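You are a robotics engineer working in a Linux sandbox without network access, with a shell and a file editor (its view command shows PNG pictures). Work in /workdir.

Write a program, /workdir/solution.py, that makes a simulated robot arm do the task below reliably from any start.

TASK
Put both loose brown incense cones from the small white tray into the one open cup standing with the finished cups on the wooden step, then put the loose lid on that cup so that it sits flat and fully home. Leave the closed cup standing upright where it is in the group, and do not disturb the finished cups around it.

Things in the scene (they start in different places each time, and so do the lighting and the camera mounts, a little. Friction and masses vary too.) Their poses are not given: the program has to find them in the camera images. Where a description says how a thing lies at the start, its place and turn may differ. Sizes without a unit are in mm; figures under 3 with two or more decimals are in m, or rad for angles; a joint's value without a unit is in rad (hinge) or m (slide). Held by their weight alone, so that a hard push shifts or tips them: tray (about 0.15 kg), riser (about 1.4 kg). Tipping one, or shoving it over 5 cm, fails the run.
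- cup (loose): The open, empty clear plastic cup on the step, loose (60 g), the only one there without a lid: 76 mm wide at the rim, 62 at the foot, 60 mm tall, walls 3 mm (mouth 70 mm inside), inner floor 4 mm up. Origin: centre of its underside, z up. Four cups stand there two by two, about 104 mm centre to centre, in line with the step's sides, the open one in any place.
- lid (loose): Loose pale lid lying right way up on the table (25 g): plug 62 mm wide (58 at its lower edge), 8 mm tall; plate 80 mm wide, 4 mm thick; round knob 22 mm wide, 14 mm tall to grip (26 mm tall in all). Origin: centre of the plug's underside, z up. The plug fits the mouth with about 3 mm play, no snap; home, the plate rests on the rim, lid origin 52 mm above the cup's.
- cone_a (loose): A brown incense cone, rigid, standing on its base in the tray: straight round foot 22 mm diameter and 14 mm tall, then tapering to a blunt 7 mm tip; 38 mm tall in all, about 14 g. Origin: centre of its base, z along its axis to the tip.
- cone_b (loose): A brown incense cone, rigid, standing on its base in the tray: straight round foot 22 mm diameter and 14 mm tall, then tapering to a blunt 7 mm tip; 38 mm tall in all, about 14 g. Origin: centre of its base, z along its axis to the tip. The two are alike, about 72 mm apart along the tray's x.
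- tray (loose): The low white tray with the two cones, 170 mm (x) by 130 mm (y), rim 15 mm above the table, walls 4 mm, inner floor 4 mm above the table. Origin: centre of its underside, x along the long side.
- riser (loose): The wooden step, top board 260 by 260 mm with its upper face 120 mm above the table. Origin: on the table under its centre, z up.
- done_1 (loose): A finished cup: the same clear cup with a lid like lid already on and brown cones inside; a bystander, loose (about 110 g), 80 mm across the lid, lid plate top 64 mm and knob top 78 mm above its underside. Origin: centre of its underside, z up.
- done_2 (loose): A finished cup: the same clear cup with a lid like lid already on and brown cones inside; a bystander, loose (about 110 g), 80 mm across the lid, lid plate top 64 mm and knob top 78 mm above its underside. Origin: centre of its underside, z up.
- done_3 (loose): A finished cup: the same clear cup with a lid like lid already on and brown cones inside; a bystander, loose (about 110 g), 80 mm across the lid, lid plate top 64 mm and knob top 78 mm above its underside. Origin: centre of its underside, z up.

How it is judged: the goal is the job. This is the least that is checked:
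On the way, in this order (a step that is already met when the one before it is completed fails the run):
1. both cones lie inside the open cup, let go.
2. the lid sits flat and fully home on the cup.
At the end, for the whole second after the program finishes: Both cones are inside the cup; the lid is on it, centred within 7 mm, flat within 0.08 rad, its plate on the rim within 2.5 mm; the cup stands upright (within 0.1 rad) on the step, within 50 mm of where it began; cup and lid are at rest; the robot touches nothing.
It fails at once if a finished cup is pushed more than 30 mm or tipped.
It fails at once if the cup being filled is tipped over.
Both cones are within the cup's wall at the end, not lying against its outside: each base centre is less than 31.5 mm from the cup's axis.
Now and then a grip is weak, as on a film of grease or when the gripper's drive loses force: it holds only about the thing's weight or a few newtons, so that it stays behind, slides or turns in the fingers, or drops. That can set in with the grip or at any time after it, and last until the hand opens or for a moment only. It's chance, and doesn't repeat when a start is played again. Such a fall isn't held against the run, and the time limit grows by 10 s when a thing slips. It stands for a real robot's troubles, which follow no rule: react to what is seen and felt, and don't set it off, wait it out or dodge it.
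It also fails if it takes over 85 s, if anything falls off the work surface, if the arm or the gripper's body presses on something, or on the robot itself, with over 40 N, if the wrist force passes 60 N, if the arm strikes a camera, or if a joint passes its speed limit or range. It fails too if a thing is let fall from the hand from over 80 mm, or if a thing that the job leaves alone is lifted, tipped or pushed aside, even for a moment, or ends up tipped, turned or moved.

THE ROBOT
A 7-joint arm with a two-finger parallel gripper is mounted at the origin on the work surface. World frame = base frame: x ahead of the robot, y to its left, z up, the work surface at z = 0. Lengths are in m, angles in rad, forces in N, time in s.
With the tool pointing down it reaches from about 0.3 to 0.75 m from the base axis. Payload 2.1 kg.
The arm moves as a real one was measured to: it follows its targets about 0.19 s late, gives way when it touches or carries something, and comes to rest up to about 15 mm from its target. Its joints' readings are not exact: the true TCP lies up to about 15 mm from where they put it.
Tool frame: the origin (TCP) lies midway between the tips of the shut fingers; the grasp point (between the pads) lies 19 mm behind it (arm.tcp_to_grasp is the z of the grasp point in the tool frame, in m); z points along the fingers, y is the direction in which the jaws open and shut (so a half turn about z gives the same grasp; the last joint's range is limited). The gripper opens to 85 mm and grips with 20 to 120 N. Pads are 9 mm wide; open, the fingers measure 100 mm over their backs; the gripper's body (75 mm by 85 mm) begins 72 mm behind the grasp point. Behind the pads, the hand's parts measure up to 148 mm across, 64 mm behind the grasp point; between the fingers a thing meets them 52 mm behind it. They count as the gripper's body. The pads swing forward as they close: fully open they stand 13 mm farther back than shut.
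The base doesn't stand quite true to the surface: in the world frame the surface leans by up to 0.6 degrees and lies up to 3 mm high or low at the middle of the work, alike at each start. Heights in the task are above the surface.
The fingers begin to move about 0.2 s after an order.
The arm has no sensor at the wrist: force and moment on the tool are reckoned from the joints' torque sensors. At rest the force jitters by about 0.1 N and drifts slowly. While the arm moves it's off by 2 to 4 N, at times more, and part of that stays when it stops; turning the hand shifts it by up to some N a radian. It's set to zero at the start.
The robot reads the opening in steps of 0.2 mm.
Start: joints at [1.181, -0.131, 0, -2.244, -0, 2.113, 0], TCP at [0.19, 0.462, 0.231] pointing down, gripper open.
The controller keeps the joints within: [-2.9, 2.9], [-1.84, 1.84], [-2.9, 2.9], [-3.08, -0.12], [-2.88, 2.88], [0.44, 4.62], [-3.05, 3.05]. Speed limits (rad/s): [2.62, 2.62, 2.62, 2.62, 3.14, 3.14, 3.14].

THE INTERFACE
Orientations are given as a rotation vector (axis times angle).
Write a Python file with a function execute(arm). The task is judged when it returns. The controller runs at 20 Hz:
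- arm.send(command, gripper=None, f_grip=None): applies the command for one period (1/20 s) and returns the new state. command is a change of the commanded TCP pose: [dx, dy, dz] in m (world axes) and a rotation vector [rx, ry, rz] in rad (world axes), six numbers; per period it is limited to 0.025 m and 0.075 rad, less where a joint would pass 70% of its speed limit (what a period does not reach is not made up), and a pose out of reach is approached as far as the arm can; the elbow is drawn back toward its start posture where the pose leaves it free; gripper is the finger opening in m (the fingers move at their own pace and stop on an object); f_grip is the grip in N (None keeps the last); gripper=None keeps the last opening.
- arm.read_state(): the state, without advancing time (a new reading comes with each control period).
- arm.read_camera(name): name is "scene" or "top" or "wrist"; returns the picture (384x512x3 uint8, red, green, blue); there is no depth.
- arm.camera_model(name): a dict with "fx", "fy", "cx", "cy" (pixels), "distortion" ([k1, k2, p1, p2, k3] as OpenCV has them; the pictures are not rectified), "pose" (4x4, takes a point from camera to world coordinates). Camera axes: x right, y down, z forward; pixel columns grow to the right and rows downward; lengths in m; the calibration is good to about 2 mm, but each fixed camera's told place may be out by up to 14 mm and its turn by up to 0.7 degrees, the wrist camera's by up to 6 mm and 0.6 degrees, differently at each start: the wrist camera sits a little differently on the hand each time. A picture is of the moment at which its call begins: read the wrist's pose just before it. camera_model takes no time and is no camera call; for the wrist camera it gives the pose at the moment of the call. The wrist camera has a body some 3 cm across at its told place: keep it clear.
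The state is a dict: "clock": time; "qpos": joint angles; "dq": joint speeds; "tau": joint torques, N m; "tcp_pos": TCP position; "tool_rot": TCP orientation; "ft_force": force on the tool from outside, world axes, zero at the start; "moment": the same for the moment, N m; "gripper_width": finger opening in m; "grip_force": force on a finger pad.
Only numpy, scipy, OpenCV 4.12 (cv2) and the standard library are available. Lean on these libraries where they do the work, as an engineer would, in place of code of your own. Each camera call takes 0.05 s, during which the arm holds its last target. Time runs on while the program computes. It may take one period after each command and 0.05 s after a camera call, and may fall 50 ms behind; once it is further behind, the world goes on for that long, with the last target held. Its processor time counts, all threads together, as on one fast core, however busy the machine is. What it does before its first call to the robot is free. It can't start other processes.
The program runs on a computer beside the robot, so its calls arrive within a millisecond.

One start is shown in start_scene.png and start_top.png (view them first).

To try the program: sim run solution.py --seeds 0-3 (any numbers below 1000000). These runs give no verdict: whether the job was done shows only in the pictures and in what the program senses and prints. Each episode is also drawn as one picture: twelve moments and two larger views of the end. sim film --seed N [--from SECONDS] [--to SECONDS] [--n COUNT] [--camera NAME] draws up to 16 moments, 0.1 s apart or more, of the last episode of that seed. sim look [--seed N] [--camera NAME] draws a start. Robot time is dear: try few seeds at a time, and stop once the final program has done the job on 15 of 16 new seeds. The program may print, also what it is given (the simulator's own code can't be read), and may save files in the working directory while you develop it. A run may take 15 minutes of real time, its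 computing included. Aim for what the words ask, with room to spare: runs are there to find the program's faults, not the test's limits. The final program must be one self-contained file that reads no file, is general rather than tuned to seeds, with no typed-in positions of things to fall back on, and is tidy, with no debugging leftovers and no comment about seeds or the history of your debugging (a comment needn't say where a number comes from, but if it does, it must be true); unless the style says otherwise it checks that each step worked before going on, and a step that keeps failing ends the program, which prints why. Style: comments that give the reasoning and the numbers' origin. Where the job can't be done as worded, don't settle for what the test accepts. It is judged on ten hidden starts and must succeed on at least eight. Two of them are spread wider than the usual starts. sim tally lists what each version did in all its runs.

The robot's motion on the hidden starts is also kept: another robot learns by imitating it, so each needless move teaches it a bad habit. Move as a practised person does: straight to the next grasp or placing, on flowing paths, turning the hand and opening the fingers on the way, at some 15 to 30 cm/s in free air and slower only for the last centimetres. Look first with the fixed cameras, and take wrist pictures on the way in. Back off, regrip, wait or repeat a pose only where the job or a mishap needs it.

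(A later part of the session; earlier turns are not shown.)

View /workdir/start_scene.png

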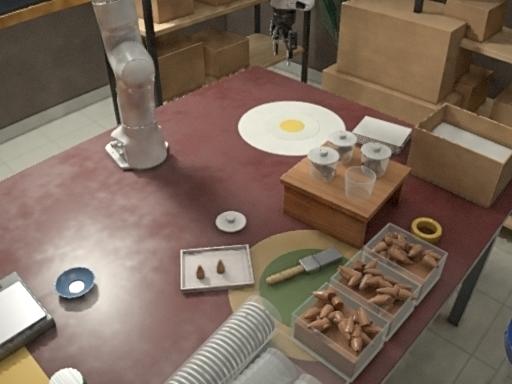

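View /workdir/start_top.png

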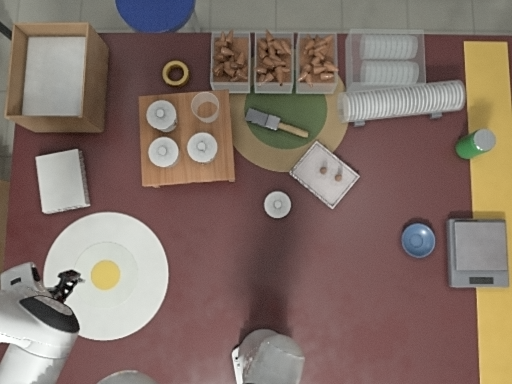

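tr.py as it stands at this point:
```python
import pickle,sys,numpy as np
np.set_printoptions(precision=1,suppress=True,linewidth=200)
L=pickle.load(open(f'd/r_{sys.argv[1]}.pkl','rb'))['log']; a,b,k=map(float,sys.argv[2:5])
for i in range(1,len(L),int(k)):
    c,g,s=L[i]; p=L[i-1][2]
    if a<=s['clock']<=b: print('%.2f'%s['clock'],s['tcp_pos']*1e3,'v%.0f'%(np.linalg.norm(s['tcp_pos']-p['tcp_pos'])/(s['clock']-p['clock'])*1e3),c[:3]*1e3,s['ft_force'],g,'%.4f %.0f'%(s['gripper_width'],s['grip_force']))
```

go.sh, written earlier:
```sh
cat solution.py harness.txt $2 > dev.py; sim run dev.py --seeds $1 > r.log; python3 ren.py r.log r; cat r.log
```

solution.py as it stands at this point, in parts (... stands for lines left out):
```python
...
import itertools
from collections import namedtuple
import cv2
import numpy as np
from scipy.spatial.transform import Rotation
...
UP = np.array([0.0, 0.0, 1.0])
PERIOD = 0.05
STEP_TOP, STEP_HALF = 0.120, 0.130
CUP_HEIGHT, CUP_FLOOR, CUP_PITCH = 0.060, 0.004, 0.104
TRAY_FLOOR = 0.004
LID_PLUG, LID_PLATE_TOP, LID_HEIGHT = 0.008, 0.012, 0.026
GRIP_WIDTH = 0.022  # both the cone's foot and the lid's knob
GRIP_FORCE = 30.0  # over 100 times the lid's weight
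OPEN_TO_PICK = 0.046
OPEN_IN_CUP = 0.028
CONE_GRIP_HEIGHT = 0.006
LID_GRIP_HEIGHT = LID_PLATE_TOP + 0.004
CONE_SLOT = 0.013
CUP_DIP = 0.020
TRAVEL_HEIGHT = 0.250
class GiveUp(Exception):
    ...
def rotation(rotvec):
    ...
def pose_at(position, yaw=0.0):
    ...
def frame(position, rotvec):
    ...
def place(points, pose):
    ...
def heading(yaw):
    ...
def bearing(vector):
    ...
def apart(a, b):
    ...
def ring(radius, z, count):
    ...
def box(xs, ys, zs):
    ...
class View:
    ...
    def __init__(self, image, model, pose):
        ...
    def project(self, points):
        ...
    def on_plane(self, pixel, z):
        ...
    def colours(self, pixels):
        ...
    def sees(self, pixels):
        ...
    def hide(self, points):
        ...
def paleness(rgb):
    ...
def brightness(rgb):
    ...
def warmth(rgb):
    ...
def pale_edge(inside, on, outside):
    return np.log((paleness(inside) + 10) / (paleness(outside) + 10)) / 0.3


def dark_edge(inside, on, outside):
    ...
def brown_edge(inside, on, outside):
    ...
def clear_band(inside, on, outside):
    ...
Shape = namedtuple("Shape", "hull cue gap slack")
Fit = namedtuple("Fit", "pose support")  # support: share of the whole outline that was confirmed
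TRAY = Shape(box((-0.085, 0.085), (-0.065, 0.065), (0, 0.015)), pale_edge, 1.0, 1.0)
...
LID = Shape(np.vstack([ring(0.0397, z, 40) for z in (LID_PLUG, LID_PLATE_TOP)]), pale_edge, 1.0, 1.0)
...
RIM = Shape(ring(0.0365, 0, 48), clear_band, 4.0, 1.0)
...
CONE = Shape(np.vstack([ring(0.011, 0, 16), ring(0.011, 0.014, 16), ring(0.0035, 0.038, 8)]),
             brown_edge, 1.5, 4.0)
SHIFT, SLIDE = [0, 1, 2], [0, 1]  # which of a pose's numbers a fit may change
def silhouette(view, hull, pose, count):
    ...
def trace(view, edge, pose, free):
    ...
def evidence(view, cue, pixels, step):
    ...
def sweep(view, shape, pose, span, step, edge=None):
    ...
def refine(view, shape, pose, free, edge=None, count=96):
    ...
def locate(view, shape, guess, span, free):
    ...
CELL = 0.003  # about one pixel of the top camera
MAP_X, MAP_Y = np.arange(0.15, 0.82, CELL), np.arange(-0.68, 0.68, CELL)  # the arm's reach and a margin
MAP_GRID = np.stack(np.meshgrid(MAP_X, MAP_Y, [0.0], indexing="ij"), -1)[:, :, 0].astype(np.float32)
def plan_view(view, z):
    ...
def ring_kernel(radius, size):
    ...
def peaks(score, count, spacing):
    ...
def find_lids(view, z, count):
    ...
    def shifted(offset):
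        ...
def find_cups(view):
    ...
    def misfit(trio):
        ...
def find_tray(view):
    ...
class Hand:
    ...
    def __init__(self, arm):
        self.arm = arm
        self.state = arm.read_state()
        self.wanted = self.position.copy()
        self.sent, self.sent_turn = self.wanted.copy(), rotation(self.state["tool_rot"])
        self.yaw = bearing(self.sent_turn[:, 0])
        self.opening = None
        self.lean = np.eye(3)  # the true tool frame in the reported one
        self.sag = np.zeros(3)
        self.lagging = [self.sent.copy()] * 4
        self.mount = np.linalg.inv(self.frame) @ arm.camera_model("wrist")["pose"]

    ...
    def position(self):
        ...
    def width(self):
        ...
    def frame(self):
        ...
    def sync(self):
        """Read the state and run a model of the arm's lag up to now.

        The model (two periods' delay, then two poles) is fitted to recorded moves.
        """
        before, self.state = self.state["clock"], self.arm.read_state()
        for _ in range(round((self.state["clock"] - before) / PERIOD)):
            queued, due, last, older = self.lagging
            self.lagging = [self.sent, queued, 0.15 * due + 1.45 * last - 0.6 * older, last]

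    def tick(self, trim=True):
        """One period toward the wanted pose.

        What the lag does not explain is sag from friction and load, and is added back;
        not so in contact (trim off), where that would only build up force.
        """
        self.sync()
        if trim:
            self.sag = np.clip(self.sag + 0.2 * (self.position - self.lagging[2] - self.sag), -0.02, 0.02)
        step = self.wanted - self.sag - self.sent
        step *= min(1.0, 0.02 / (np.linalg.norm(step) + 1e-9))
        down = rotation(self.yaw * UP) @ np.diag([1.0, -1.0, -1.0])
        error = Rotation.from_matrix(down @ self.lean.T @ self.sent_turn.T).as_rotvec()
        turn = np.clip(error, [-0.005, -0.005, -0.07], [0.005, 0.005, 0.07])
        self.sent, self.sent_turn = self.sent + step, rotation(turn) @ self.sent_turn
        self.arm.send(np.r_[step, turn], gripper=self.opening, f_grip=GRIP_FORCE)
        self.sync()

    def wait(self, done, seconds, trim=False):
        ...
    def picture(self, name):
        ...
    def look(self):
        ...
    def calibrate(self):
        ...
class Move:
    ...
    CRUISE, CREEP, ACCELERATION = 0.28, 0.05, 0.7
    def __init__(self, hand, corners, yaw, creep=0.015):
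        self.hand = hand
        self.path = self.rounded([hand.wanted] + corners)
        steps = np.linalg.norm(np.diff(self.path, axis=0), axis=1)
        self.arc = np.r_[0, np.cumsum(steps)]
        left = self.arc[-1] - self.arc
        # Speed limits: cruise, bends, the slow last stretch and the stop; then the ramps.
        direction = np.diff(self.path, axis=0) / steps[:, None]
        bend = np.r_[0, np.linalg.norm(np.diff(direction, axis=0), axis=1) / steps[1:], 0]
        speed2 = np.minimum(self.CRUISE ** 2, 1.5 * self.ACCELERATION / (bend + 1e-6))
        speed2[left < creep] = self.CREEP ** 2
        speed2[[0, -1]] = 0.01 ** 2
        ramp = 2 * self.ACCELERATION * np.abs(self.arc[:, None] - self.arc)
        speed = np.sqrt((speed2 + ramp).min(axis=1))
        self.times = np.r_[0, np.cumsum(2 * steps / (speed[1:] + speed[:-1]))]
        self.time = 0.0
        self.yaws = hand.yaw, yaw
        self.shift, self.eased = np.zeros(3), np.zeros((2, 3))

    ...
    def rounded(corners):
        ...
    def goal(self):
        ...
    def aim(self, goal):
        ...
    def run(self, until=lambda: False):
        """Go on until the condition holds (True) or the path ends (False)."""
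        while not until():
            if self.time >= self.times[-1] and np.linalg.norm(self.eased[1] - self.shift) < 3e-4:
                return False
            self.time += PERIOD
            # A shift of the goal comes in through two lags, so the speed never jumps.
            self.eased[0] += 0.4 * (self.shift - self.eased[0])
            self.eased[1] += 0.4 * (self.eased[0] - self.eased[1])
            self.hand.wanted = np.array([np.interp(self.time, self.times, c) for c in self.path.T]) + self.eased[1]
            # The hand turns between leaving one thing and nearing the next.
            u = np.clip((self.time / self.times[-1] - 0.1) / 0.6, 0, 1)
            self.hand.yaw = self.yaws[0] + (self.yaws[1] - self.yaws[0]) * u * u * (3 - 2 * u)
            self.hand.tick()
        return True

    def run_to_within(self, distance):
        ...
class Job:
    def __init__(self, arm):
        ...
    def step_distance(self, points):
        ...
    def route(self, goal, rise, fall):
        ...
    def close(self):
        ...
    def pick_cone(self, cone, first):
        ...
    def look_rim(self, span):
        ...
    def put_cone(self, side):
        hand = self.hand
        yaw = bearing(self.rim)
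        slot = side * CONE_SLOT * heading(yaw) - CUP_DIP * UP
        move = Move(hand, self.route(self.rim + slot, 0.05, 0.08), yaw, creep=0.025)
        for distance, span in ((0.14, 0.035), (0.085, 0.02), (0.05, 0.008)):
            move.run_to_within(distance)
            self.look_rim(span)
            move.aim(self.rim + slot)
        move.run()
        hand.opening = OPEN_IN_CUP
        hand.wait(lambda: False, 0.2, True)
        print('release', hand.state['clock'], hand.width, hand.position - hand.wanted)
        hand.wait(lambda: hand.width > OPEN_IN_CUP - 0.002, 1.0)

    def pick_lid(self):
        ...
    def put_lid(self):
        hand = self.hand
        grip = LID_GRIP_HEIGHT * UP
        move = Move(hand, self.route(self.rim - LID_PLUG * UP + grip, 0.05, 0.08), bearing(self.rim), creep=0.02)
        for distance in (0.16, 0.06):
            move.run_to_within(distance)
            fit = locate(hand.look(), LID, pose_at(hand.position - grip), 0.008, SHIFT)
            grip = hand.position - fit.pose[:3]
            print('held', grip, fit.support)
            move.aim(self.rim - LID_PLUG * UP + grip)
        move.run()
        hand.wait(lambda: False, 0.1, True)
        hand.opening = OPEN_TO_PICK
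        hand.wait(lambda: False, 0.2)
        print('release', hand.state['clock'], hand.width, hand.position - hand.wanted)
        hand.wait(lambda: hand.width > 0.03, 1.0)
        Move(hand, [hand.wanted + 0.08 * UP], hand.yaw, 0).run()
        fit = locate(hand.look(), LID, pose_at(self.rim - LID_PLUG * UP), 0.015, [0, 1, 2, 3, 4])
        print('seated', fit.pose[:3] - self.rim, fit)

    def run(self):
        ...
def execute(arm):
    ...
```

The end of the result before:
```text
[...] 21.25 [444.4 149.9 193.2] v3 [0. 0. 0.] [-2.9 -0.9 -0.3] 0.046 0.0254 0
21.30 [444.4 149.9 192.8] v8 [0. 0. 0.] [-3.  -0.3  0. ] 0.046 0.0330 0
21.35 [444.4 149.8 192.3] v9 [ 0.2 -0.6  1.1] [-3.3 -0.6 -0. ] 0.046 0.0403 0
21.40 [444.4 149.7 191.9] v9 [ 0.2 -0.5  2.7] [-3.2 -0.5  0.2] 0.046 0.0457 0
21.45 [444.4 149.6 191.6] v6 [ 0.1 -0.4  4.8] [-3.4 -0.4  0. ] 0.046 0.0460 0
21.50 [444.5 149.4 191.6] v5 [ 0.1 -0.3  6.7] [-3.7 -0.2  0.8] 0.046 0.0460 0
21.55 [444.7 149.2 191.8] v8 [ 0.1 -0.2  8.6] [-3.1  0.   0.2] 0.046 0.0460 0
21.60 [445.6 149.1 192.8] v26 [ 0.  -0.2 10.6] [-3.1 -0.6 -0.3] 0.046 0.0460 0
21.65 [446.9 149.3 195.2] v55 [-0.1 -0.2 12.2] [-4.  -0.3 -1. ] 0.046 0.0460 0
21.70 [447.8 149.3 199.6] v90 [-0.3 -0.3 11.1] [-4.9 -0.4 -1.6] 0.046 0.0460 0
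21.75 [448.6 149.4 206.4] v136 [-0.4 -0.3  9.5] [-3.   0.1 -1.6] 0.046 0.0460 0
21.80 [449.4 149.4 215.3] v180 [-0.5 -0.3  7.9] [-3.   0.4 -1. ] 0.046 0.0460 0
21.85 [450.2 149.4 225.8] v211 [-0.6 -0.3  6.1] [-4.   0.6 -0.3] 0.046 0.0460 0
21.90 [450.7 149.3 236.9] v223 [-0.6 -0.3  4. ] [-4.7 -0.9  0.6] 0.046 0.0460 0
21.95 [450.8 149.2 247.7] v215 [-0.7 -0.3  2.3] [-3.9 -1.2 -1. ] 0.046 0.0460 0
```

```bash
cd /workdir; cat > kin.py <<'E'
import numpy as np,pickle,glob
from scipy.spatial.transform import Rotation as Ro
from scipy.signal import lfilter
DH=[(0,.333,0),(0,0,-1),(0,.316,1),(.0825,0,1),(-.0825,.384,-1),(0,0,1),(.088,0,1)]
def jac(q,p):
    T=np.eye(4);J=[]
    for (a,d,s),t in zip(DH,q):
        c=1-abs(s); ct,st=np.cos(t),np.sin(t)
        T=T@np.array([[ct,-st,0,a],[st*c,ct*c,-s,-s*d],[st*s,ct*s,c,c*d],[0,0,0,1]])
        J.append(np.r_[np.cross(T[:3,2],p-T[:3,3]),T[:3,2]])
    return np.array(J).T,T
def load(f):
    L=pickle.load(open(f,'rb'))['log']; s0=L[0][2]
    if '/e_' in f: c=np.array([np.r_[l[0],0,0,l[1]] for l in L]); Rc=[Ro.from_rotvec([0,0,l[1]])*Ro.from_rotvec([np.pi,0,0]) for l in L]; c=c[:,:3]
    else:
        c=s0['tcp_pos']+np.cumsum([l[0][:3] for l in L],0); R=Ro.from_rotvec(s0['tool_rot']);Rc=[]
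        for l in L: R=Ro.from_rotvec(l[0][3:])*R; Rc.append(R)
    return L,c,Rc
E
cat > t9.py <<'E'
from kin import *
np.set_printoptions(precision=2,suppress=True,linewidth=200)
# joint-space command by IK with the measured null-space posture
for f in ['d/r_1.pkl']:
    L,c,Rc=load(f)
    s=L[50][2]; J,T=jac(s['qpos'],s['tcp_pos']); print(np.linalg.inv(T)@np.r_[s['tcp_pos'],1]*1e3)
A=[];B=[]
for f in glob.glob('d/[er]_*.pkl'):
    L,c,Rc=load(f); t=np.array([round(l[2]['clock']*20) for l in L]); idx=np.searchsorted(t,np.arange(t[0],t[-1]+1),'right')-1
    R0=Rc[0]; 
    yaw=np.unwrap([np.arctan2(*r.as_matrix()[1::-1,0]) for r in Rc])
    def vec(p,r):
        M=r.as_matrix(); return np.r_[p,M[1,2],-M[0,2],np.arctan2(M[1,0],M[0,0])]
    C=np.array([vec(p,r) for p,r in zip(c,Rc)])[idx]; Y=np.array([vec(l[2]['tcp_pos'],Ro.from_rotvec(l[2]['tool_rot'])) for l in L])
    M=(lfilter([0,0,.15],[1,-1.45,.6],C-C[0],axis=0)+C[0])[t-t[0]]
    E=Y-M
    for k,l in enumerate(L):
        s=l[2]; J,_=jac(s['qpos'],s['tcp_pos']); eq=np.linalg.pinv(J)@E[k]
        if f=='d/r_1.pkl' and k%3==0 and 2<s['clock']<11: print('%.2f'%s['clock'],E[k,:3]*1e3,(eq*1e3).round(0),s['dq'])
        A.append((J,s['dq'],E[k]))
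W=np.array([1,1,1,.3,.3,.1])[:,None]
for name,ft in dict(sgn=lambda d:[np.tanh(d/.02)],vel=lambda d:[d],both=lambda d:[np.tanh(d/.02),d]).items():
    X=np.vstack([np.hstack([W*J*x for x in ft(d)]) for J,d,e in A]); y=np.concatenate([e*W[:,0] for J,d,e in A])
    x=np.linalg.lstsq(X,y)[0]; print(name,x*1e3,y.reshape(-1,6).std(0)*1e3,(y-X@x).reshape(-1,6).std(0)*1e3)
E
python3 t9.py
```

```text
[  -0.     -0.    298.43 1000.  ]
2.10 [-9.93  1.09  0.42] [  4. -37.  -9. -29.   8.  -2. -32.] [-0.43  0.37 -0.18  0.22 -0.    0.2   0.2 ]
2.25 [-10.96   0.38   1.48] [  0. -46.  -5. -37.  -1.   1. -30.] [-0.36  0.53 -0.19  0.2  -0.    0.35  0.11]
2.40 [-12.    -0.69   1.85] [ -3. -49.  -0. -42. -15.   3. -26.] [-0.3   0.64 -0.17  0.16  0.13  0.45 -0.  ]
2.55 [-13.13   0.79   2.51] [ -4. -49.   5. -43. -21.   1.  -4.] [-0.26  0.69 -0.12  0.19  0.24  0.45 -0.14]
2.70 [-13.68   3.2    3.77] [ -1. -50.   5. -43. -25.  -2.  11.] [-0.29  0.72 -0.06  0.27  0.35  0.39 -0.47]
2.90 [-14.17   3.57   4.76] [  4. -49.  -1. -44. -30.  -3.  28.] [-0.25  0.63  0.    0.26  0.28  0.29 -0.41]
3.05 [-12.93   2.39   5.18] [  9. -46.  -7. -43. -32.   1.  34.] [-0.31  0.65  0.08  0.29  0.3   0.38 -0.42]
3.25 [-14.2    2.3    6.57] [ 16. -45. -15. -44. -30.  -5.  33.] [-0.25  0.6   0.18  0.22  0.19  0.29 -0.21]
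3.45 [-13.93   2.59   2.66] [ 20. -29. -17. -36. -28.  -9.  32.] [-0.14  0.32  0.16  0.09  0.06  0.19 -0.04]
3.60 [-11.33   1.79   0.64] [ 21. -17. -17. -24. -27. -11.  32.] [-0.13  0.13  0.14  0.05 -0.    0.09 -0.  ]
3.75 [-8.81  1.27  0.57] [ 18. -12. -15. -17. -22. -11.  28.] [-0.12  0.04  0.12  0.01  0.    0.06 -0.  ]
3.90 [-7.23  1.22  0.97] [ 13. -10. -12. -12. -15. -14.  24.] [-0.1   0.01  0.1   0.    0.    0.02 -0.  ]
4.05 [-5.17  1.46  0.6 ] [  8.  -6.  -7.  -5.  -8. -16.  19.] [-0.08  0.    0.08  0.    0.    0.01 -0.  ]
4.20 [-3.06  1.55 -0.2 ] [  4.  -1.  -3.   1.  -0. -15.  14.] [-0.08  0.    0.07 -0.   -0.01  0.02 -0.  ]
4.35 [-1.97  1.37 -1.67] [  0.   4.  -0.   5.   4. -13.   9.] [-0.06 -0.01  0.06 -0.   -0.06  0.   -0.  ]
4.50 [ 2.01 -0.49 -6.75] [-3. 22.  3. 14.  5.  2. -1.] [-0.03 -0.15  0.01 -0.   -0.13 -0.06  0.  ]
4.65 [  7.86  -2.45 -11.32] [ -7.  43.   7.  31.   8.  11. -12.] [-0.   -0.46  0.08 -0.04 -0.26 -0.38  0.17]
4.80 [ 14.19  -3.15 -11.7 ] [-10.  58.   9.  50.  17.   8. -24.] [ 0.1  -0.71  0.16 -0.2  -0.28 -0.48  0.23]
4.95 [17.94 -0.92 -9.09] [ -6.  62.   7.  57.  24.   5. -30.] [ 0.17 -0.77  0.23 -0.29 -0.21 -0.46  0.17]
5.10 [17.85  2.09 -6.67] [ -1.  58.   3.  55.  26.   4. -29.] [ 0.16 -0.69  0.25 -0.26 -0.12 -0.43  0.03]
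5.25 [15.61  3.3  -5.31] [  2.  52.  -0.  47.  24.   4. -20.] [ 0.15 -0.57  0.24 -0.15 -0.06 -0.42  0.  ]
5.40 [13.15  3.99 -4.47] [ 2. 45. -1. 38. 19.  6.  3.] [ 0.17 -0.46  0.23 -0.02 -0.   -0.43 -0.04]
5.55 [10.4   4.55 -4.49] [ 2. 36.  1. 26. 12. 12. 17.] [ 0.21 -0.37  0.24 -0.    0.   -0.34 -0.04]
5.75 [ 6.44  3.24 -5.31] [-0. 21.  5.  5. -0. 22. 24.] [ 0.2  -0.17  0.19 -0.   -0.   -0.15 -0.  ]
5.90 [ 6.8   0.48 -4.91] [-3. 22.  4.  8. -8. 18. 20.] [ 0.18 -0.15  0.16 -0.13 -0.   -0.04  0.  ]
6.05 [ 7.46 -1.44 -4.55] [ -4.  30.   3.  18. -15.   6.   9.] [ 0.17 -0.11  0.15 -0.24  0.04 -0.    0.  ]
6.25 [ 4.75 -4.02 -1.92] [ -5.  26.   0.  23. -18. -14.  -3.] [ 0.08  0.01  0.06 -0.3   0.    0.29  0.07]
6.40 [ 2.01 -6.49  1.27] [ -6.   8.  -3.  14. -17. -19. -11.] [ 0.02  0.12 -0.   -0.24  0.    0.38  0.02]
6.60 [-1.55 -7.35  2.41] [ -5.  -4.  -5.   7. -14. -25. -17.] [ 0.01  0.15 -0.   -0.04 -0.    0.19  0.02]
6.75 [-0.57 -6.44  7.89] [ -4. -16.  -5.   7. -11. -28. -17.] [ 0.02  0.03  0.   -0.   -0.    0.09  0.02]
6.90 [-1.76 -5.7   7.33] [ -3. -19.  -4.   2.  -8. -25. -17.] [ 0.02  0.18 -0.   -0.05 -0.    0.21  0.03]
7.05 [-2.71 -4.83  2.77] [ -2. -10.  -4.   0.  -6. -20. -16.] [ 0.01  0.18  0.   -0.02 -0.    0.16  0.01]
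7.20 [-2.92 -4.1   0.25] [ -2.  -2.  -3.   3.  -4. -19. -16.] [-0.    0.06 -0.    0.   -0.    0.03 -0.  ]
7.35 [-3.33 -3.85 -0.97] [ -1.  -0.  -3.   1.  -4. -16. -15.] [ 0.02 -0.   -0.02  0.   -0.    0.   -0.  ]
7.50 [-2.11 -3.02 -4.32] [ -1.   7.  -3.  -2.  -4.  -2. -13.] [ 0.02 -0.03 -0.03  0.05 -0.    0.   -0.  ]
7.65 [ 1.21 -1.89 -8.42] [ -2.  20.  -2.  -2.  -5.  16. -10.] [ 0.02 -0.18 -0.03  0.22 -0.   -0.41  0.  ]
7.80 [ 3.93 -1.58 -9.64] [-2. 26. -2.  0. -8. 22. -8.] [ 0.   -0.3  -0.08  0.32 -0.   -0.58  0.04]
8.00 [ 4.42  0.29 -6.9 ] [  0.  12.  -2. -10.  -1.  32. -12.] [-0.04 -0.17 -0.15  0.18  0.   -0.29  0.02]
8.20 [ 1.18  1.7  -5.77] [  3.  -3.  -4. -23.   8.  35. -18.] [-0.15  0.02 -0.15  0.06  0.   -0.02  0.01]
8.35 [-3.21  1.37 -3.24] [  3. -18.  -5. -30.  13.  27. -18.] [-0.25  0.2  -0.24  0.15 -0.04 -0.    0.  ]
8.50 [-8.78  0.17  0.32] [  1. -32.  -6. -34.  15.   9. -19.] [-0.28  0.41 -0.25  0.21 -0.01  0.19 -0.  ]
8.65 [-11.65   0.49   2.22] [ -0. -41.  -6. -40.  15.   5. -24.] [-0.25  0.58 -0.19  0.23 -0.    0.34  0.06]
8.80 [-13.58   0.67   2.45] [ -1. -44.  -2. -45.   7.   4. -25.] [-0.22  0.67 -0.14  0.29 -0.    0.34  0.08]
8.95 [-14.78  -0.2    2.57] [ -1. -44.  -0. -48.  -8.   3. -21.] [-0.23  0.68 -0.11  0.37  0.02  0.28  0.02]
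9.10 [-15.48  -0.31   3.18] [  2. -44.  -1. -50. -18.   3. -11.] [-0.24  0.66 -0.06  0.42  0.1   0.22 -0.  ]
9.30 [-15.91   0.54   2.23] [  8. -40.  -5. -50. -24.   3.  11.] [-0.14  0.51  0.    0.3   0.08  0.19 -0.07]
9.50 [-14.31   0.64   2.89] [ 13. -36. -10. -46. -24.   2.  23.] [-0.11  0.5   0.03  0.2   0.07  0.27 -0.1 ]
9.70 [-13.48  -0.24   1.34] [ 16. -26. -14. -38. -24.  -3.  28.] [-0.06  0.34  0.07  0.05  0.02  0.26 -0.01]
9.85 [-12.04  -0.28  -0.07] [ 17. -18. -15. -28. -23.  -7.  27.] [-0.04  0.18  0.05  0.02 -0.    0.16 -0.  ]
10.00 [-10.02  -0.33  -0.1 ] [ 16. -13. -14. -20. -21. -10.  24.] [-0.04  0.08  0.05  0.    0.    0.09  0.  ]
10.15 [-8.25 -0.51  0.77] [ 14. -12. -13. -15. -18. -12.  22.] [-0.04  0.04  0.04 -0.   -0.    0.05 -0.  ]
10.30 [-6.75 -0.62  1.12] [ 12.  -9. -12.  -9. -15. -15.  20.] [-0.04  0.01  0.03 -0.   -0.    0.02  0.  ]
10.45 [-5.   -0.54  1.11] [ 11.  -5. -10.  -3. -12. -18.  18.] [-0.03 -0.    0.03 -0.    0.    0.01 -0.  ]
10.60 [-3.53 -0.6   0.9 ] [  9.  -2.  -9.   2. -10. -17.  17.] [-0.03 -0.    0.03  0.    0.    0.    0.  ]
10.75 [-2.29 -0.66 -1.73] [  7.   5.  -7.   7.  -7. -14.  16.] [-0.02 -0.02  0.02 -0.    0.    0.   -0.  ]
10.90 [ 3.13 -0.97 -7.83] [ 5. 25. -4. 17. -3.  5. 14.] [-0.   -0.2   0.02 -0.    0.   -0.13  0.  ]
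sgn [  0.63  -7.09   1.92  -7.16 -12.31 -18.34 -16.39] [7.34 5.36 3.52 3.46 3.21 1.16] [5.17 4.98 3.17 3.06 2.82 0.97]
vel [  -2.44  -50.5    21.04  -57.68 -100.23  -91.28  -74.21] [7.34 5.36 3.52 3.46 3.21 1.16] [4.11 4.75 2.76 3.39 3.26 1.12]
both [ -1.01   0.34  -2.    -1.68 -18.17 -11.57 -18.99  -1.08 -50.62  33.94 -51.51  36.69 -56.49  13.48] [7.34 5.36 3.52 3.46 3.21 1.16] [3.76 4.62 2.94 2.92 2.73 1.01]
```

```bash
cd /workdir; cat > t10.py <<'E'
from kin import *
np.set_printoptions(precision=2,suppress=True,linewidth=200)
def fk(q):
    _,T=jac(q,np.zeros(3)); p=T[:3,3]+T[:3,2]*.29843; return p,T[:3,:3]
R_=[]
for f in sorted(glob.glob('d/[er]_*.pkl')):
    L,c,Rc=load(f); t=np.array([round(l[2]['clock']*20) for l in L]); t-=t[0]; tt=np.arange(t[-1]+1); idx=np.searchsorted(t,tt,'right')-1
    Q=np.array([l[2]['qpos'] for l in L]); Q=np.column_stack([np.interp(tt,t,x) for x in Q.T])
    dQ=np.array([l[2]['dq'] for l in L]); dQ=np.column_stack([np.interp(tt,t,x) for x in dQ.T])
    off=fk(Q[0])[1].T@Ro.from_rotvec(L[0][2]['tool_rot']).as_matrix()
    QC=[]
    for k in tt:
        q=Q[min(k+4,tt[-1])].copy()
        for _ in range(4):
            p,R=fk(q); J,_=jac(q,p); q+=np.linalg.pinv(J)@np.r_[c[idx[k]]-p,Ro.from_matrix(Rc[idx[k]].as_matrix()@(R@off).T).as_rotvec()]
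        QC.append(q)
    R_.append((np.array(QC),Q,dQ))
pickle.dump(R_,open('d/id.pkl','wb'))
import cv2
im=np.full((1400,1900,3),255,np.uint8)
QC,Q,dQ=R_[-1]
for j in range(7):
    for y,col in (((QC-Q)[:,j],(0,0,255)),(dQ[:,j]*.19,(255,0,0)),((QC-Q)[:,j]-dQ[:,j]*.19,(0,150,0)),(0*Q[:,j],(0,0,0))):
        cv2.polylines(im,[np.c_[np.arange(len(y))*4,100+200*j-y*700].astype(np.int32)],False,col,1,cv2.LINE_AA)
cv2.imwrite('pics/a.png',im)
for j in range(7):
    X=[];Y=[]
    for QC,Q,dQ in R_:
        v=dQ[:,j]; e=(QC-Q)[:,j]; s=v*0
        for k in range(1,len(v)): s[k]=np.clip(s[k-1]+(Q[k,j]-Q[k-1,j])/.003,-1,1)
        X.append(np.c_[np.roll(v,-1),np.gradient(v)*20,np.roll(s,-1),np.ones(len(v))][5:-5]); Y.append(e[5:-5])
    X=np.vstack(X);Y=np.concatenate(Y);x=np.linalg.lstsq(X,Y)[0]; print(j+1,x*1e3,(Y-X@x).std()*1e3)
E
python3 t10.py
```

View /workdir/pics/a.png

```text
1 [179.44   3.7    4.61  -1.88] 7.564757745782876
2 [249.38  15.04   7.49  -5.29] 14.15202250081578
3 [164.34   6.74   1.58   1.7 ] 5.980506758464833
4 [288.5    5.71   4.26   1.77] 17.302425551274244
5 [260.45   3.63   9.94   2.82] 10.717920116393215
6 [200.82   7.14   9.37  -1.49] 14.470860180679844
7 [226.91   3.19  11.87  -2.99] 15.888840770711795
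```

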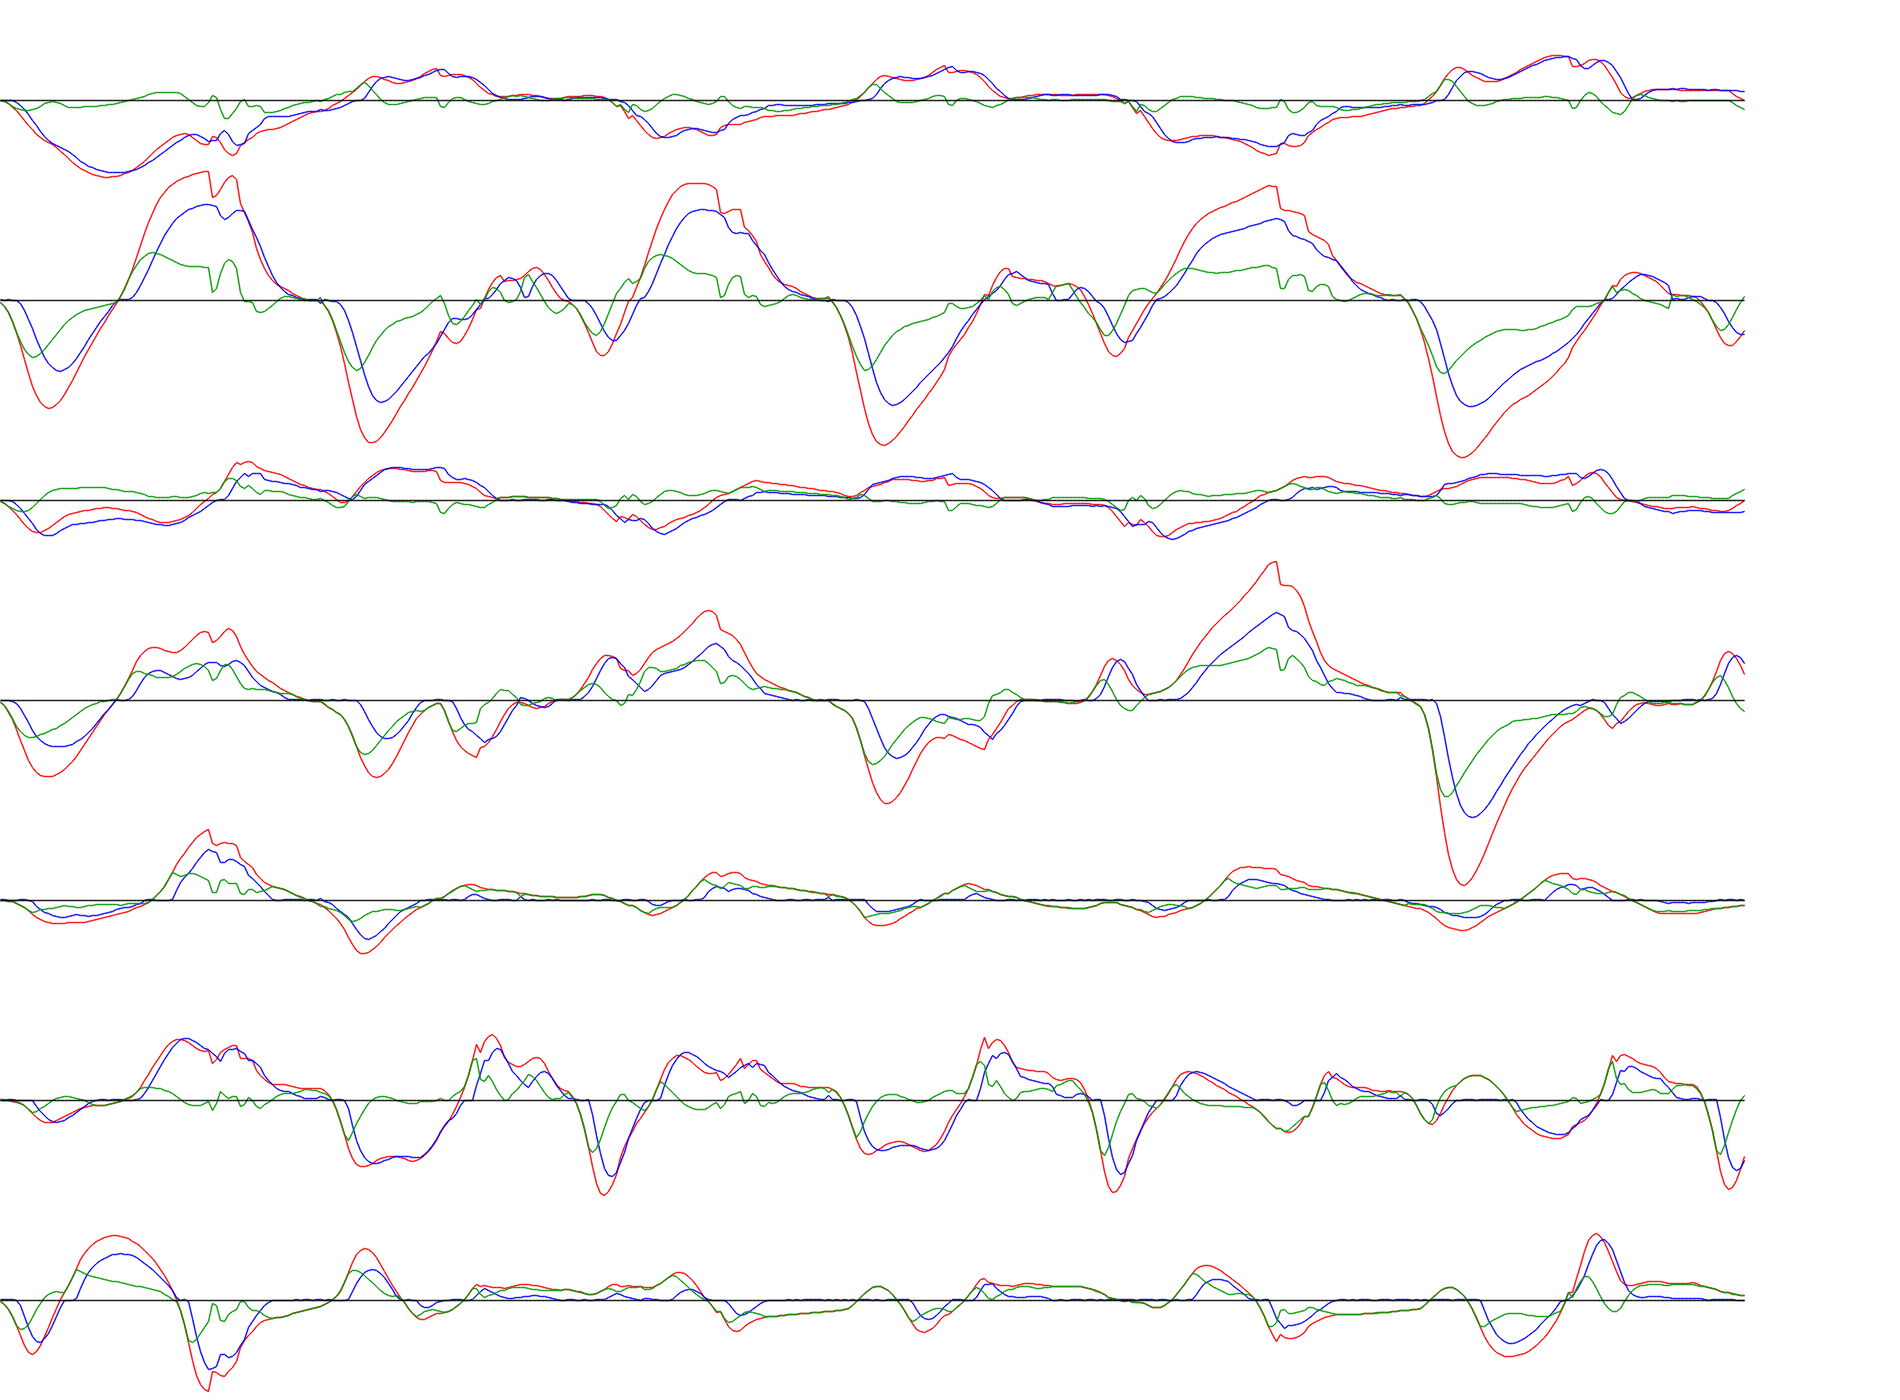

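```bash
cd /workdir; cat > t11.py <<'E'
from kin import *
np.set_printoptions(precision=3,suppress=True,linewidth=200)
def lag(C): return lfilter([0,0,.15],[1,-1.45,.6],C-C[0],axis=0)+C[0]
V=[];E=[];AC=[];S=[];V2=[]
for f in sorted(glob.glob('d/[er]_*.pkl')):
    L,c,Rc=load(f); t=np.array([round(l[2]['clock']*20) for l in L]); t-=t[0]; idx=np.searchsorted(t,np.arange(t[-1]+1),'right')-1
    M=lag(c[idx]); v=np.gradient(M,axis=0)*20; a=np.gradient(v,axis=0)*20; Y=np.array([l[2]['tcp_pos'] for l in L])
    v2=lfilter([.15],[1,-.85],v,axis=0)
    for k,y in zip(t,Y):
        R=Ro.from_rotvec([0,0,np.arctan2(y[1],y[0])]).as_matrix()
        V.append(v[k]@R);AC.append(a[k]@R);E.append((y-M[k])@R);V2.append(v2[k]@R); S.append([np.hypot(*y[:2]),y[2]])
V,E,AC,V2,S=map(np.array,(V,E,AC,V2,S)); one=np.ones((len(V),1))
print(E.std(0)*1e3)
for n,X in dict(v=[V],vs=[V,np.tanh(V/.03)*.01],va=[V,AC],vv=[V,V2],all=[V,np.tanh(V/.03)*.01,AC,V2],pos=[V,np.tanh(V/.03)*.01,S-[.55,.12]]).items():
    X=np.hstack(X+[one]); x=np.linalg.lstsq(X,E)[0]; print(n,(E-X@x).std(0)*1e3); print(x.T)
E
python3 t11.py
```

```text
[8.037 4.328 3.524]
v [4.685 4.143 2.002]
[[-0.082 -0.003  0.027 -0.001]
 [ 0.009  0.007  0.007  0.   ]
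 [ 0.012 -0.001 -0.026 -0.002]]
vs [4.566 4.107 1.985]
[[-0.064 -0.013  0.012 -0.181  0.265  0.201 -0.001]
 [ 0.005  0.    -0.     0.063  0.154  0.103  0.001]
 [ 0.013  0.002 -0.022 -0.023 -0.049 -0.07  -0.002]]
va [4.359 4.128 1.938]
[[-0.081 -0.003  0.029  0.006 -0.001 -0.005 -0.   ]
 [ 0.008  0.006  0.006  0.001  0.001 -0.001  0.001]
 [ 0.011 -0.001 -0.026  0.004  0.001  0.001 -0.002]]
vv [3.678 4.074 1.842]
[[-0.018 -0.002 -0.016 -0.069 -0.003  0.058  0.   ]
 [ 0.009  0.021 -0.002 -0.002 -0.017  0.011  0.001]
 [ 0.03   0.004 -0.014 -0.022 -0.005 -0.017 -0.002]]
all [3.585 4.007 1.796]
[[ 0.014 -0.001 -0.025 -0.066  0.099  0.036 -0.009 -0.001  0.001 -0.099 -0.009  0.065  0.   ]
 [ 0.002  0.024 -0.009  0.077  0.227  0.081 -0.    -0.003  0.001 -0.    -0.031  0.014  0.001]
 [ 0.024  0.005 -0.005 -0.008 -0.04  -0.04   0.002 -0.    -0.002 -0.015 -0.004 -0.025 -0.002]]
pos [3.607 4.105 1.763]
[[-0.066 -0.006  0.018 -0.217  0.219  0.073 -0.023  0.024 -0.002]
 [ 0.005  0.    -0.     0.064  0.156  0.106  0.001 -0.001  0.001]
 [ 0.014  0.002 -0.021 -0.025 -0.05  -0.084 -0.009 -0.011 -0.002]]
```

```bash
cd /workdir; python3 - <<'E'
s=open('solution.py').read()
s=s.replace("return np.log((paleness(inside) + 10) / (paleness(outside) + 10)) / 0.3","return (paleness(inside) - paleness(outside)) / 35")
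s=s.replace("self.lagging = [self.sent, queued,","self.lagging = [self.sent - self.lead, queued,")
s=s.replace("""        self.sag = np.zeros(3)
""","""        self.sag, self.lead, self.velocity = np.zeros(3), np.zeros(3), np.zeros(3)
""")
s=s.replace("self.sag + 0.2 * (","self.sag + 0.45 * (")
s=s.replace("""        step = self.wanted - self.sag - self.sent
""","""        out = heading(bearing(self.wanted))
        lead = out * (0.08 * self.velocity @ out - 0.027 * self.velocity[2]) + 0.026 * self.velocity[2] * UP
        self.lead += 0.4 * (lead - self.lead)
        step = self.wanted + self.lead - self.sag - self.sent
""")
s=s.replace("""            self.time += PERIOD
""","""            pace = 1.0
            if self.hand.wanted[2] - self.goal[2] < self.creep and self.time > self.times[-1] / 2:
                pace = np.clip((0.005 - apart(self.hand.position, self.goal)) / 0.0025, 0.15, 1)
            self.pace += 0.5 * (pace - self.pace)
            self.time += PERIOD * self.pace
            before = self.hand.wanted
""")
s=s.replace("""            self.hand.tick()
        return True""","""            self.hand.velocity = (self.hand.wanted - before) / PERIOD
            self.hand.tick()
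            self.hand.velocity = np.zeros(3)
        return True""")
s=s.replace("self.time = 0.0\n","self.time, self.pace, self.creep = 0.0, 1.0, creep\n")
s=s.replace("creep=0.025","creep=0.045").replace("creep=0.02)","creep=0.025)")
s=s.replace("((0.14, 0.035), (0.085, 0.02), (0.05, 0.008))","((0.125, 0.035), (0.07, 0.012))")
open('solution.py','w').write(s)
E
cat > touch.txt <<'E'
def probe(hand,depth,ref,name):
    hand.wait(lambda:False,.3,True); f0=hand.state['ft_force'][2]; top=hand.wanted.copy(); out=[]
    for k in range(int(depth/.0005)):
        hand.wanted=hand.wanted-.0005*UP; hand.tick(); f=hand.state['ft_force'][2]-f0; out.append('%.1f:%.1f'%((hand.position[2]-ref)*1e3,f))
        if f>6: break
    print(name,' '.join(out)); return top
def _run(s):
    h=s.hand; cl=s.close
    def c():
        top=probe(h,.016,s.cones[0][2],'floor'); Move(h,[top],h.yaw).run(); cl()
    s.close=c
    s.pick_cone(s.cones[0],True)
    w=h.wait
    def ww(*a,**k):
        h.wait=w; h.opening=0; probe(h,.03,s.rim[2],'cup'); h.look(); h.opening=OPEN_IN_CUP; return w(*a,**k)
    h.wait=ww
    s.put_cone(-1); Move(h,[h.wanted+.08*UP],h.yaw,0).run(); s.look_rim(.02)
Job.run=_run
E
bash go.sh 1,2 touch.txt | grep -v '^    [tc][ro][an]'; python3 tr.py 1 2.9 4.6 2;python3 tr.py 1 7.2 9.6 2
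```

```text
seed 1: ran (14.7 s)
  peaks (forces smoothed over 0.04 s; joint_speed as a share of its limit): {'wrist_N': 3.09, 'joint_speed': 0.29}
  printed:
    298456
    pads Fit(pose=array([ 0.0036,  0.0046, -0.0025,  0.    ,  0.    , -0.0056]), support=np.float64(1.0))
    lean [ 0.7873 -0.5487 -0.0015]
    floor 5.9:0.4 5.5:0.1 5.3:0.0 5.1:-0.2 5.0:0.2 4.8:-0.2 4.6:0.1 4.2:0.5 3.8:0.4 3.3:0.6 2.8:0.9 2.2:1.6 1.6:1.9 1.0:1.2 0.4:1.4 -0.2:1.8 -0.7:1.7 -1.2:7.7
    closed 5.8 0.019712 32.07857079076348 [ 0.0038 -0.0021 -0.0041]
    rim Fit(pose=array([0.4422, 0.1446, 0.1818, 0.    , 0.    , 0.    ]), support=np.float64(0.9479166666666666)) [0.4785 0.0631 0.241 ]
    rim Fit(pose=array([0.4436, 0.146 , 0.1829, 0.    , 0.    , 0.    ]), support=np.float64(0.625)) [0.4412 0.137  0.228 ]
    cup -20.8:-0.1 -20.8:-0.2 -20.8:-0.1 -20.7:-0.3 -20.7:-0.2 -20.8:-0.1 -20.9:-0.1 -21.2:0.1 -21.5:0.5 -21.9:0.6 -22.5:1.0 -23.1:0.8 -23.8:0.4 -24.5:-0.2 -25.2:-0.5 -25.9:-0.8 -26.6:-0.2 -27.2:-0.4 -27.8:0.2 -28.3:-0.1 -28.9:-0.6 -29.4:-0.6 -29.8:-0.1 -30.3:-0.0 -30.8:0.4 -31.2:0.5 -31.7:0.0 -32.2:-0.4 -32.7:-0.2 -33.1:-0.4 -33.6:-0.3 -34.1:0.0 -34.6:-0.1 -35.1:-0.0 -35.6:-0.5 -36.1:-0.5 -36.7:-0.6 -37.2:-0.8 -37.7:-1.1 -38.2:-0.6 -38.7:-0.9 -39.1:-1.0 -39.6:-0.9 -40.0:-0.2 -40.5:-0.3 -40.9:-0.1 -41.4:-0.1 -41.9:-0.4 -42.3:-0.4 -42.8:-0.7 -43.3:-1.1 -43.8:-1.2 -44.3:-0.5 -44.9:-0.8 -45.4:-0.8 -46.0:-0.8 -46.6:-0.3 -47.1:-0.3 -47.7:-0.3 -48.2:-0.6
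    release 12.45 0.019712 [-0.0001 -0.     -0.0002]
    rim Fit(pose=array([0.4593, 0.1523, 0.1522, 0.    , 0.    , 0.    ]), support=np.float64(0.53125)) [0.4333 0.1421 0.195 ]
seed 2: ran (17.5 s)
  peaks (forces smoothed over 0.04 s; joint_speed as a share of its limit): {'wrist_N': 5.51, 'joint_speed': 0.28}
  printed:
    872791
    pads Fit(pose=array([ 0.0056, -0.0006, -0.0009,  0.    ,  0.    ,  0.0043]), support=np.float64(1.0))
    lean [ 1.4265 -1.0276  0.0232]
    floor 6.5:0.5 6.3:0.7 6.1:0.8 5.9:0.9 5.6:1.3 5.3:1.5 4.9:1.1 4.4:1.4 3.9:1.3 3.3:1.1 2.7:1.3 2.1:1.8 1.5:1.5 0.9:2.0 0.3:2.0 -0.0:6.4
    closed 6.55 0.019866 30.41148377538775 [ 0.0014 -0.0023 -0.0032]
    rim Fit(pose=array([0.4191, 0.4285, 0.1826, 0.    , 0.    , 0.    ]), support=np.float64(0.3229166666666667)) [0.4207 0.3222 0.2493]
    rim Fit(pose=array([0.4182, 0.4044, 0.1751, 0.    , 0.    , 0.    ]), support=np.float64(0.13541666666666666)) [0.4147 0.3943 0.2252]
    cup -19.9:-0.3 -20.0:-0.2 -20.0:-0.3 -20.1:-0.3 -20.3:-0.2 -20.5:-0.2 -20.9:-0.0 -21.3:-0.2 -21.8:-0.6 -22.3:-0.5 -22.9:-1.0 -23.6:-0.4 -24.3:0.0 -25.0:-0.5 -25.7:-0.6 -26.3:0.4 -26.9:-0.3 -27.5:-0.2 -28.0:-0.3 -28.5:-0.7 -28.9:-0.4 -29.3:-0.3 -29.8:-0.5 -30.2:0.0 -30.7:0.0 -31.1:-0.4 -31.6:0.0 -32.1:-0.2 -32.6:0.1 -33.1:-0.1 -33.6:-0.4 -34.1:-0.6 -34.6:-0.8 -35.1:-1.1 -35.6:-1.3 -36.2:-1.1 -36.6:-1.1 -37.1:-1.3 -37.6:-1.8 -38.1:-1.8 -38.6:-1.5 -39.1:-1.3 -39.6:-1.2 -40.1:-1.4 -40.6:-1.1 -41.1:-1.3 -41.6:-0.7 -42.1:-1.1 -42.7:-1.2 -43.2:-1.0 -43.6:-0.6 -44.1:-0.5 -44.7:-1.1 -45.1:-1.5 -45.6:-1.6 -46.1:-1.3 -46.6:-1.2 -47.1:-1.2 -47.6:-1.0 -48.1:-0.7
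    release 15.3 0.021252 [ 0.0003 -0.      0.0002]
    rim Fit(pose=array([0.4245, 0.4112, 0.1856, 0.    , 0.    , 0.    ]), support=np.float64(0.6458333333333334)) [0.4194 0.4056 0.1939]
seed 1 drawn, picture: /workdir/pics/film_33_1.png
seed 2 drawn, picture: /workdir/pics/film_33_2.png
2 run
2.95 [511.6 -98.2 121.5] v230 [  6.   -8.5 -11.6] [-7.5  1.4  0.6] 0.046 0.0460 0
3.05 [ 521.5 -113.6  106.1] v245 [  1.1  -3.7 -12.5] [-5.2  1.6  0.9] 0.046 0.0460 0
3.20 [ 534.3 -133.8   76.6] v256 [-2.4 -0.5 -9.7] [-4.9  0.3  1. ] 0.046 0.0460 0
3.35 [ 535.8 -142.7   45.2] v207 [-0.4 -0.1 -4.2] [-6.4  1.1 -1. ] 0.046 0.0460 0
3.45 [ 534.2 -143.3   30.3] v131 [ 0.1 -0.1 -0.8] [-6.   1.6 -0.2] 0.046 0.0460 0
3.55 [ 533.9 -142.5   22.4] v64 [ 0.1 -0.1  0.3] [-4.   3.1 -1.8] 0.046 0.0460 0
3.65 [ 534.8 -141.5   20.1] v18 [ 0.2 -0.2 -0.5] [-5.   2.1 -1.2] 0.046 0.0460 0
3.75 [ 536.6 -141.3   20.7] v21 [ 0.2 -0.3 -1.8] [-5.   2.6 -1.7] 0.046 0.0460 0
3.85 [ 538.  -141.5   21.1] v12 [ 0.1 -0.2 -2.8] [-5.8  3.1 -1.7] 0.046 0.0460 0
3.95 [ 538.6 -141.5   20.2] v15 [-0.1 -0.2 -1. ] [-5.8  2.7 -0.2] 0.046 0.0460 0
4.05 [ 538.6 -141.5   17.5] v31 [-0.1 -0.2 -0.4] [-6.7  2.5 -0.7] 0.046 0.0460 0
4.15 [ 538.3 -141.5   14.4] v30 [ 0.  -0.2 -0.3] [-6.1  2.4 -1.1] 0.046 0.0460 0
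4.25 [ 538.1 -141.3   12.1] v20 [ 0.1 -0.3 -0.1] [-6.3  1.7 -1. ] 0.046 0.0460 0
4.35 [ 538.  -141.3   11.1] v9 [ 0.1 -0.3 -0.5] [-7.3  2.4 -0.9] 0.046 0.0460 0
4.45 [ 538.2 -141.6   10.7] v6 [ 0.  -0.2 -0.5] [-7.1  1.6 -1.2] 0.046 0.0460 0
4.55 [ 538.4 -142.2   10.4] v7 [ 0.  -0.1 -0.5] [-6.9  1.8 -1.3] 0.046 0.0460 0
7.25 [482.9  40.4 228.4] v269 [-1.3 11.9  2.6] [-6.2  0.2 -0.5] 0.0 0.0197 32
7.35 [478.5  63.1 241. ] v260 [-1.9 12.4 -0.1] [-4.5 -1.1  0.4] 0.0 0.0197 32
7.50 [472.6  96.  249.9] v205 [-9.1  6.8 -3.2] [-4.2  2.   1.3] 0.0 0.0197 32
7.60 [466.9 111.6 249.2] v160 [-4.7  5.3 -5.9] [-2.8  1.  -0.1] 0.0 0.0197 32
7.70 [456.5 123.8 243.7] v177 [-1.9  3.5 -8. ] [-2.8  0.5  1. ] 0.0 0.0197 32
7.80 [445.3 133.3 234. ] v172 [-0.8  1.1 -4.5] [-3.7  0.5  0.9] 0.0 0.0197 32
7.95 [434.6 141.  216.3] v140 [-1.3  0.2 -0.8] [-2.7 -0.9  0.4] 0.0 0.0197 32
8.05 [430.6 141.5 208.8] v70 [ 0.1  0.6 -2.3] [-4.  -0.1  0.4] 0.0 0.0197 32
8.15 [429.3 141.4 205.3] v30 [ 0.3  0.4 -3. ] [-3.1  0.9  1.3] 0.0 0.0197 32
8.25 [429.1 141.7 202.9] v25 [ 0.2 -0.  -3.2] [-3.9  1.1  0.9] 0.0 0.0197 32
8.35 [429.  142.4 199.4] v39 [ 0.3 -0.2 -3.1] [-4.1 -0.7  0.9] 0.0 0.0197 32
8.45 [428.9 142.9 194.3] v55 [ 0.4 -0.2 -2.9] [-3.9  0.5 -0.4] 0.0 0.0197 32
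8.55 [429.  143.  188.1] v63 [ 0.4 -0.2 -2.5] [-4.2  0.2  1. ] 0.0 0.0197 32
8.65 [429.4 142.8 182. ] v61 [ 0.3 -0.1 -2.4] [-4.1 -0.1  0.2] 0.0 0.0197 32
8.75 [430.1 142.6 176.3] v55 [ 0.2 -0.1 -2.4] [-3.7  0.6  0.2] 0.0 0.0197 32
8.85 [430.7 142.7 171.2] v50 [-0.1 -0.2 -1.4] [-4.   0.5  1.1] 0.0 0.0197 32
8.95 [431.  142.7 166.5] v46 [-0.3 -0.3  0.4] [-4.2  0.3 -0.4] 0 0.0197 32
9.05 [430.8 142.6 163.1] v29 [-0.  -0.2  0.2] [-3.2  0.2 -0.6] 0 0.0197 32
9.15 [430.6 142.4 162. ] v7 [ 0.1 -0.1  0. ] [-3.2 -0.9  0. ] 0 0.0197 32
9.25 [430.7 142.3 162. ] v2 [ 0.1 -0.1 -0.6] [-3.2 -0.6  0.3] 0 0.0197 32
9.35 [430.9 142.3 162.1] v2 [ 0.  -0.1 -0.4] [-3.6 -0.2  0.4] 0 0.0197 32
9.45 [431.1 142.2 162.2] v2 [ 0.  -0.1 -0.5] [-3.5 -0.6  0.3] 0 0.0197 32
9.55 [431.2 142.2 162. ] v3 [ 0.  -0.1 -0.6] [-3.4 -0.2  0.4] 0 0.0197 32
```

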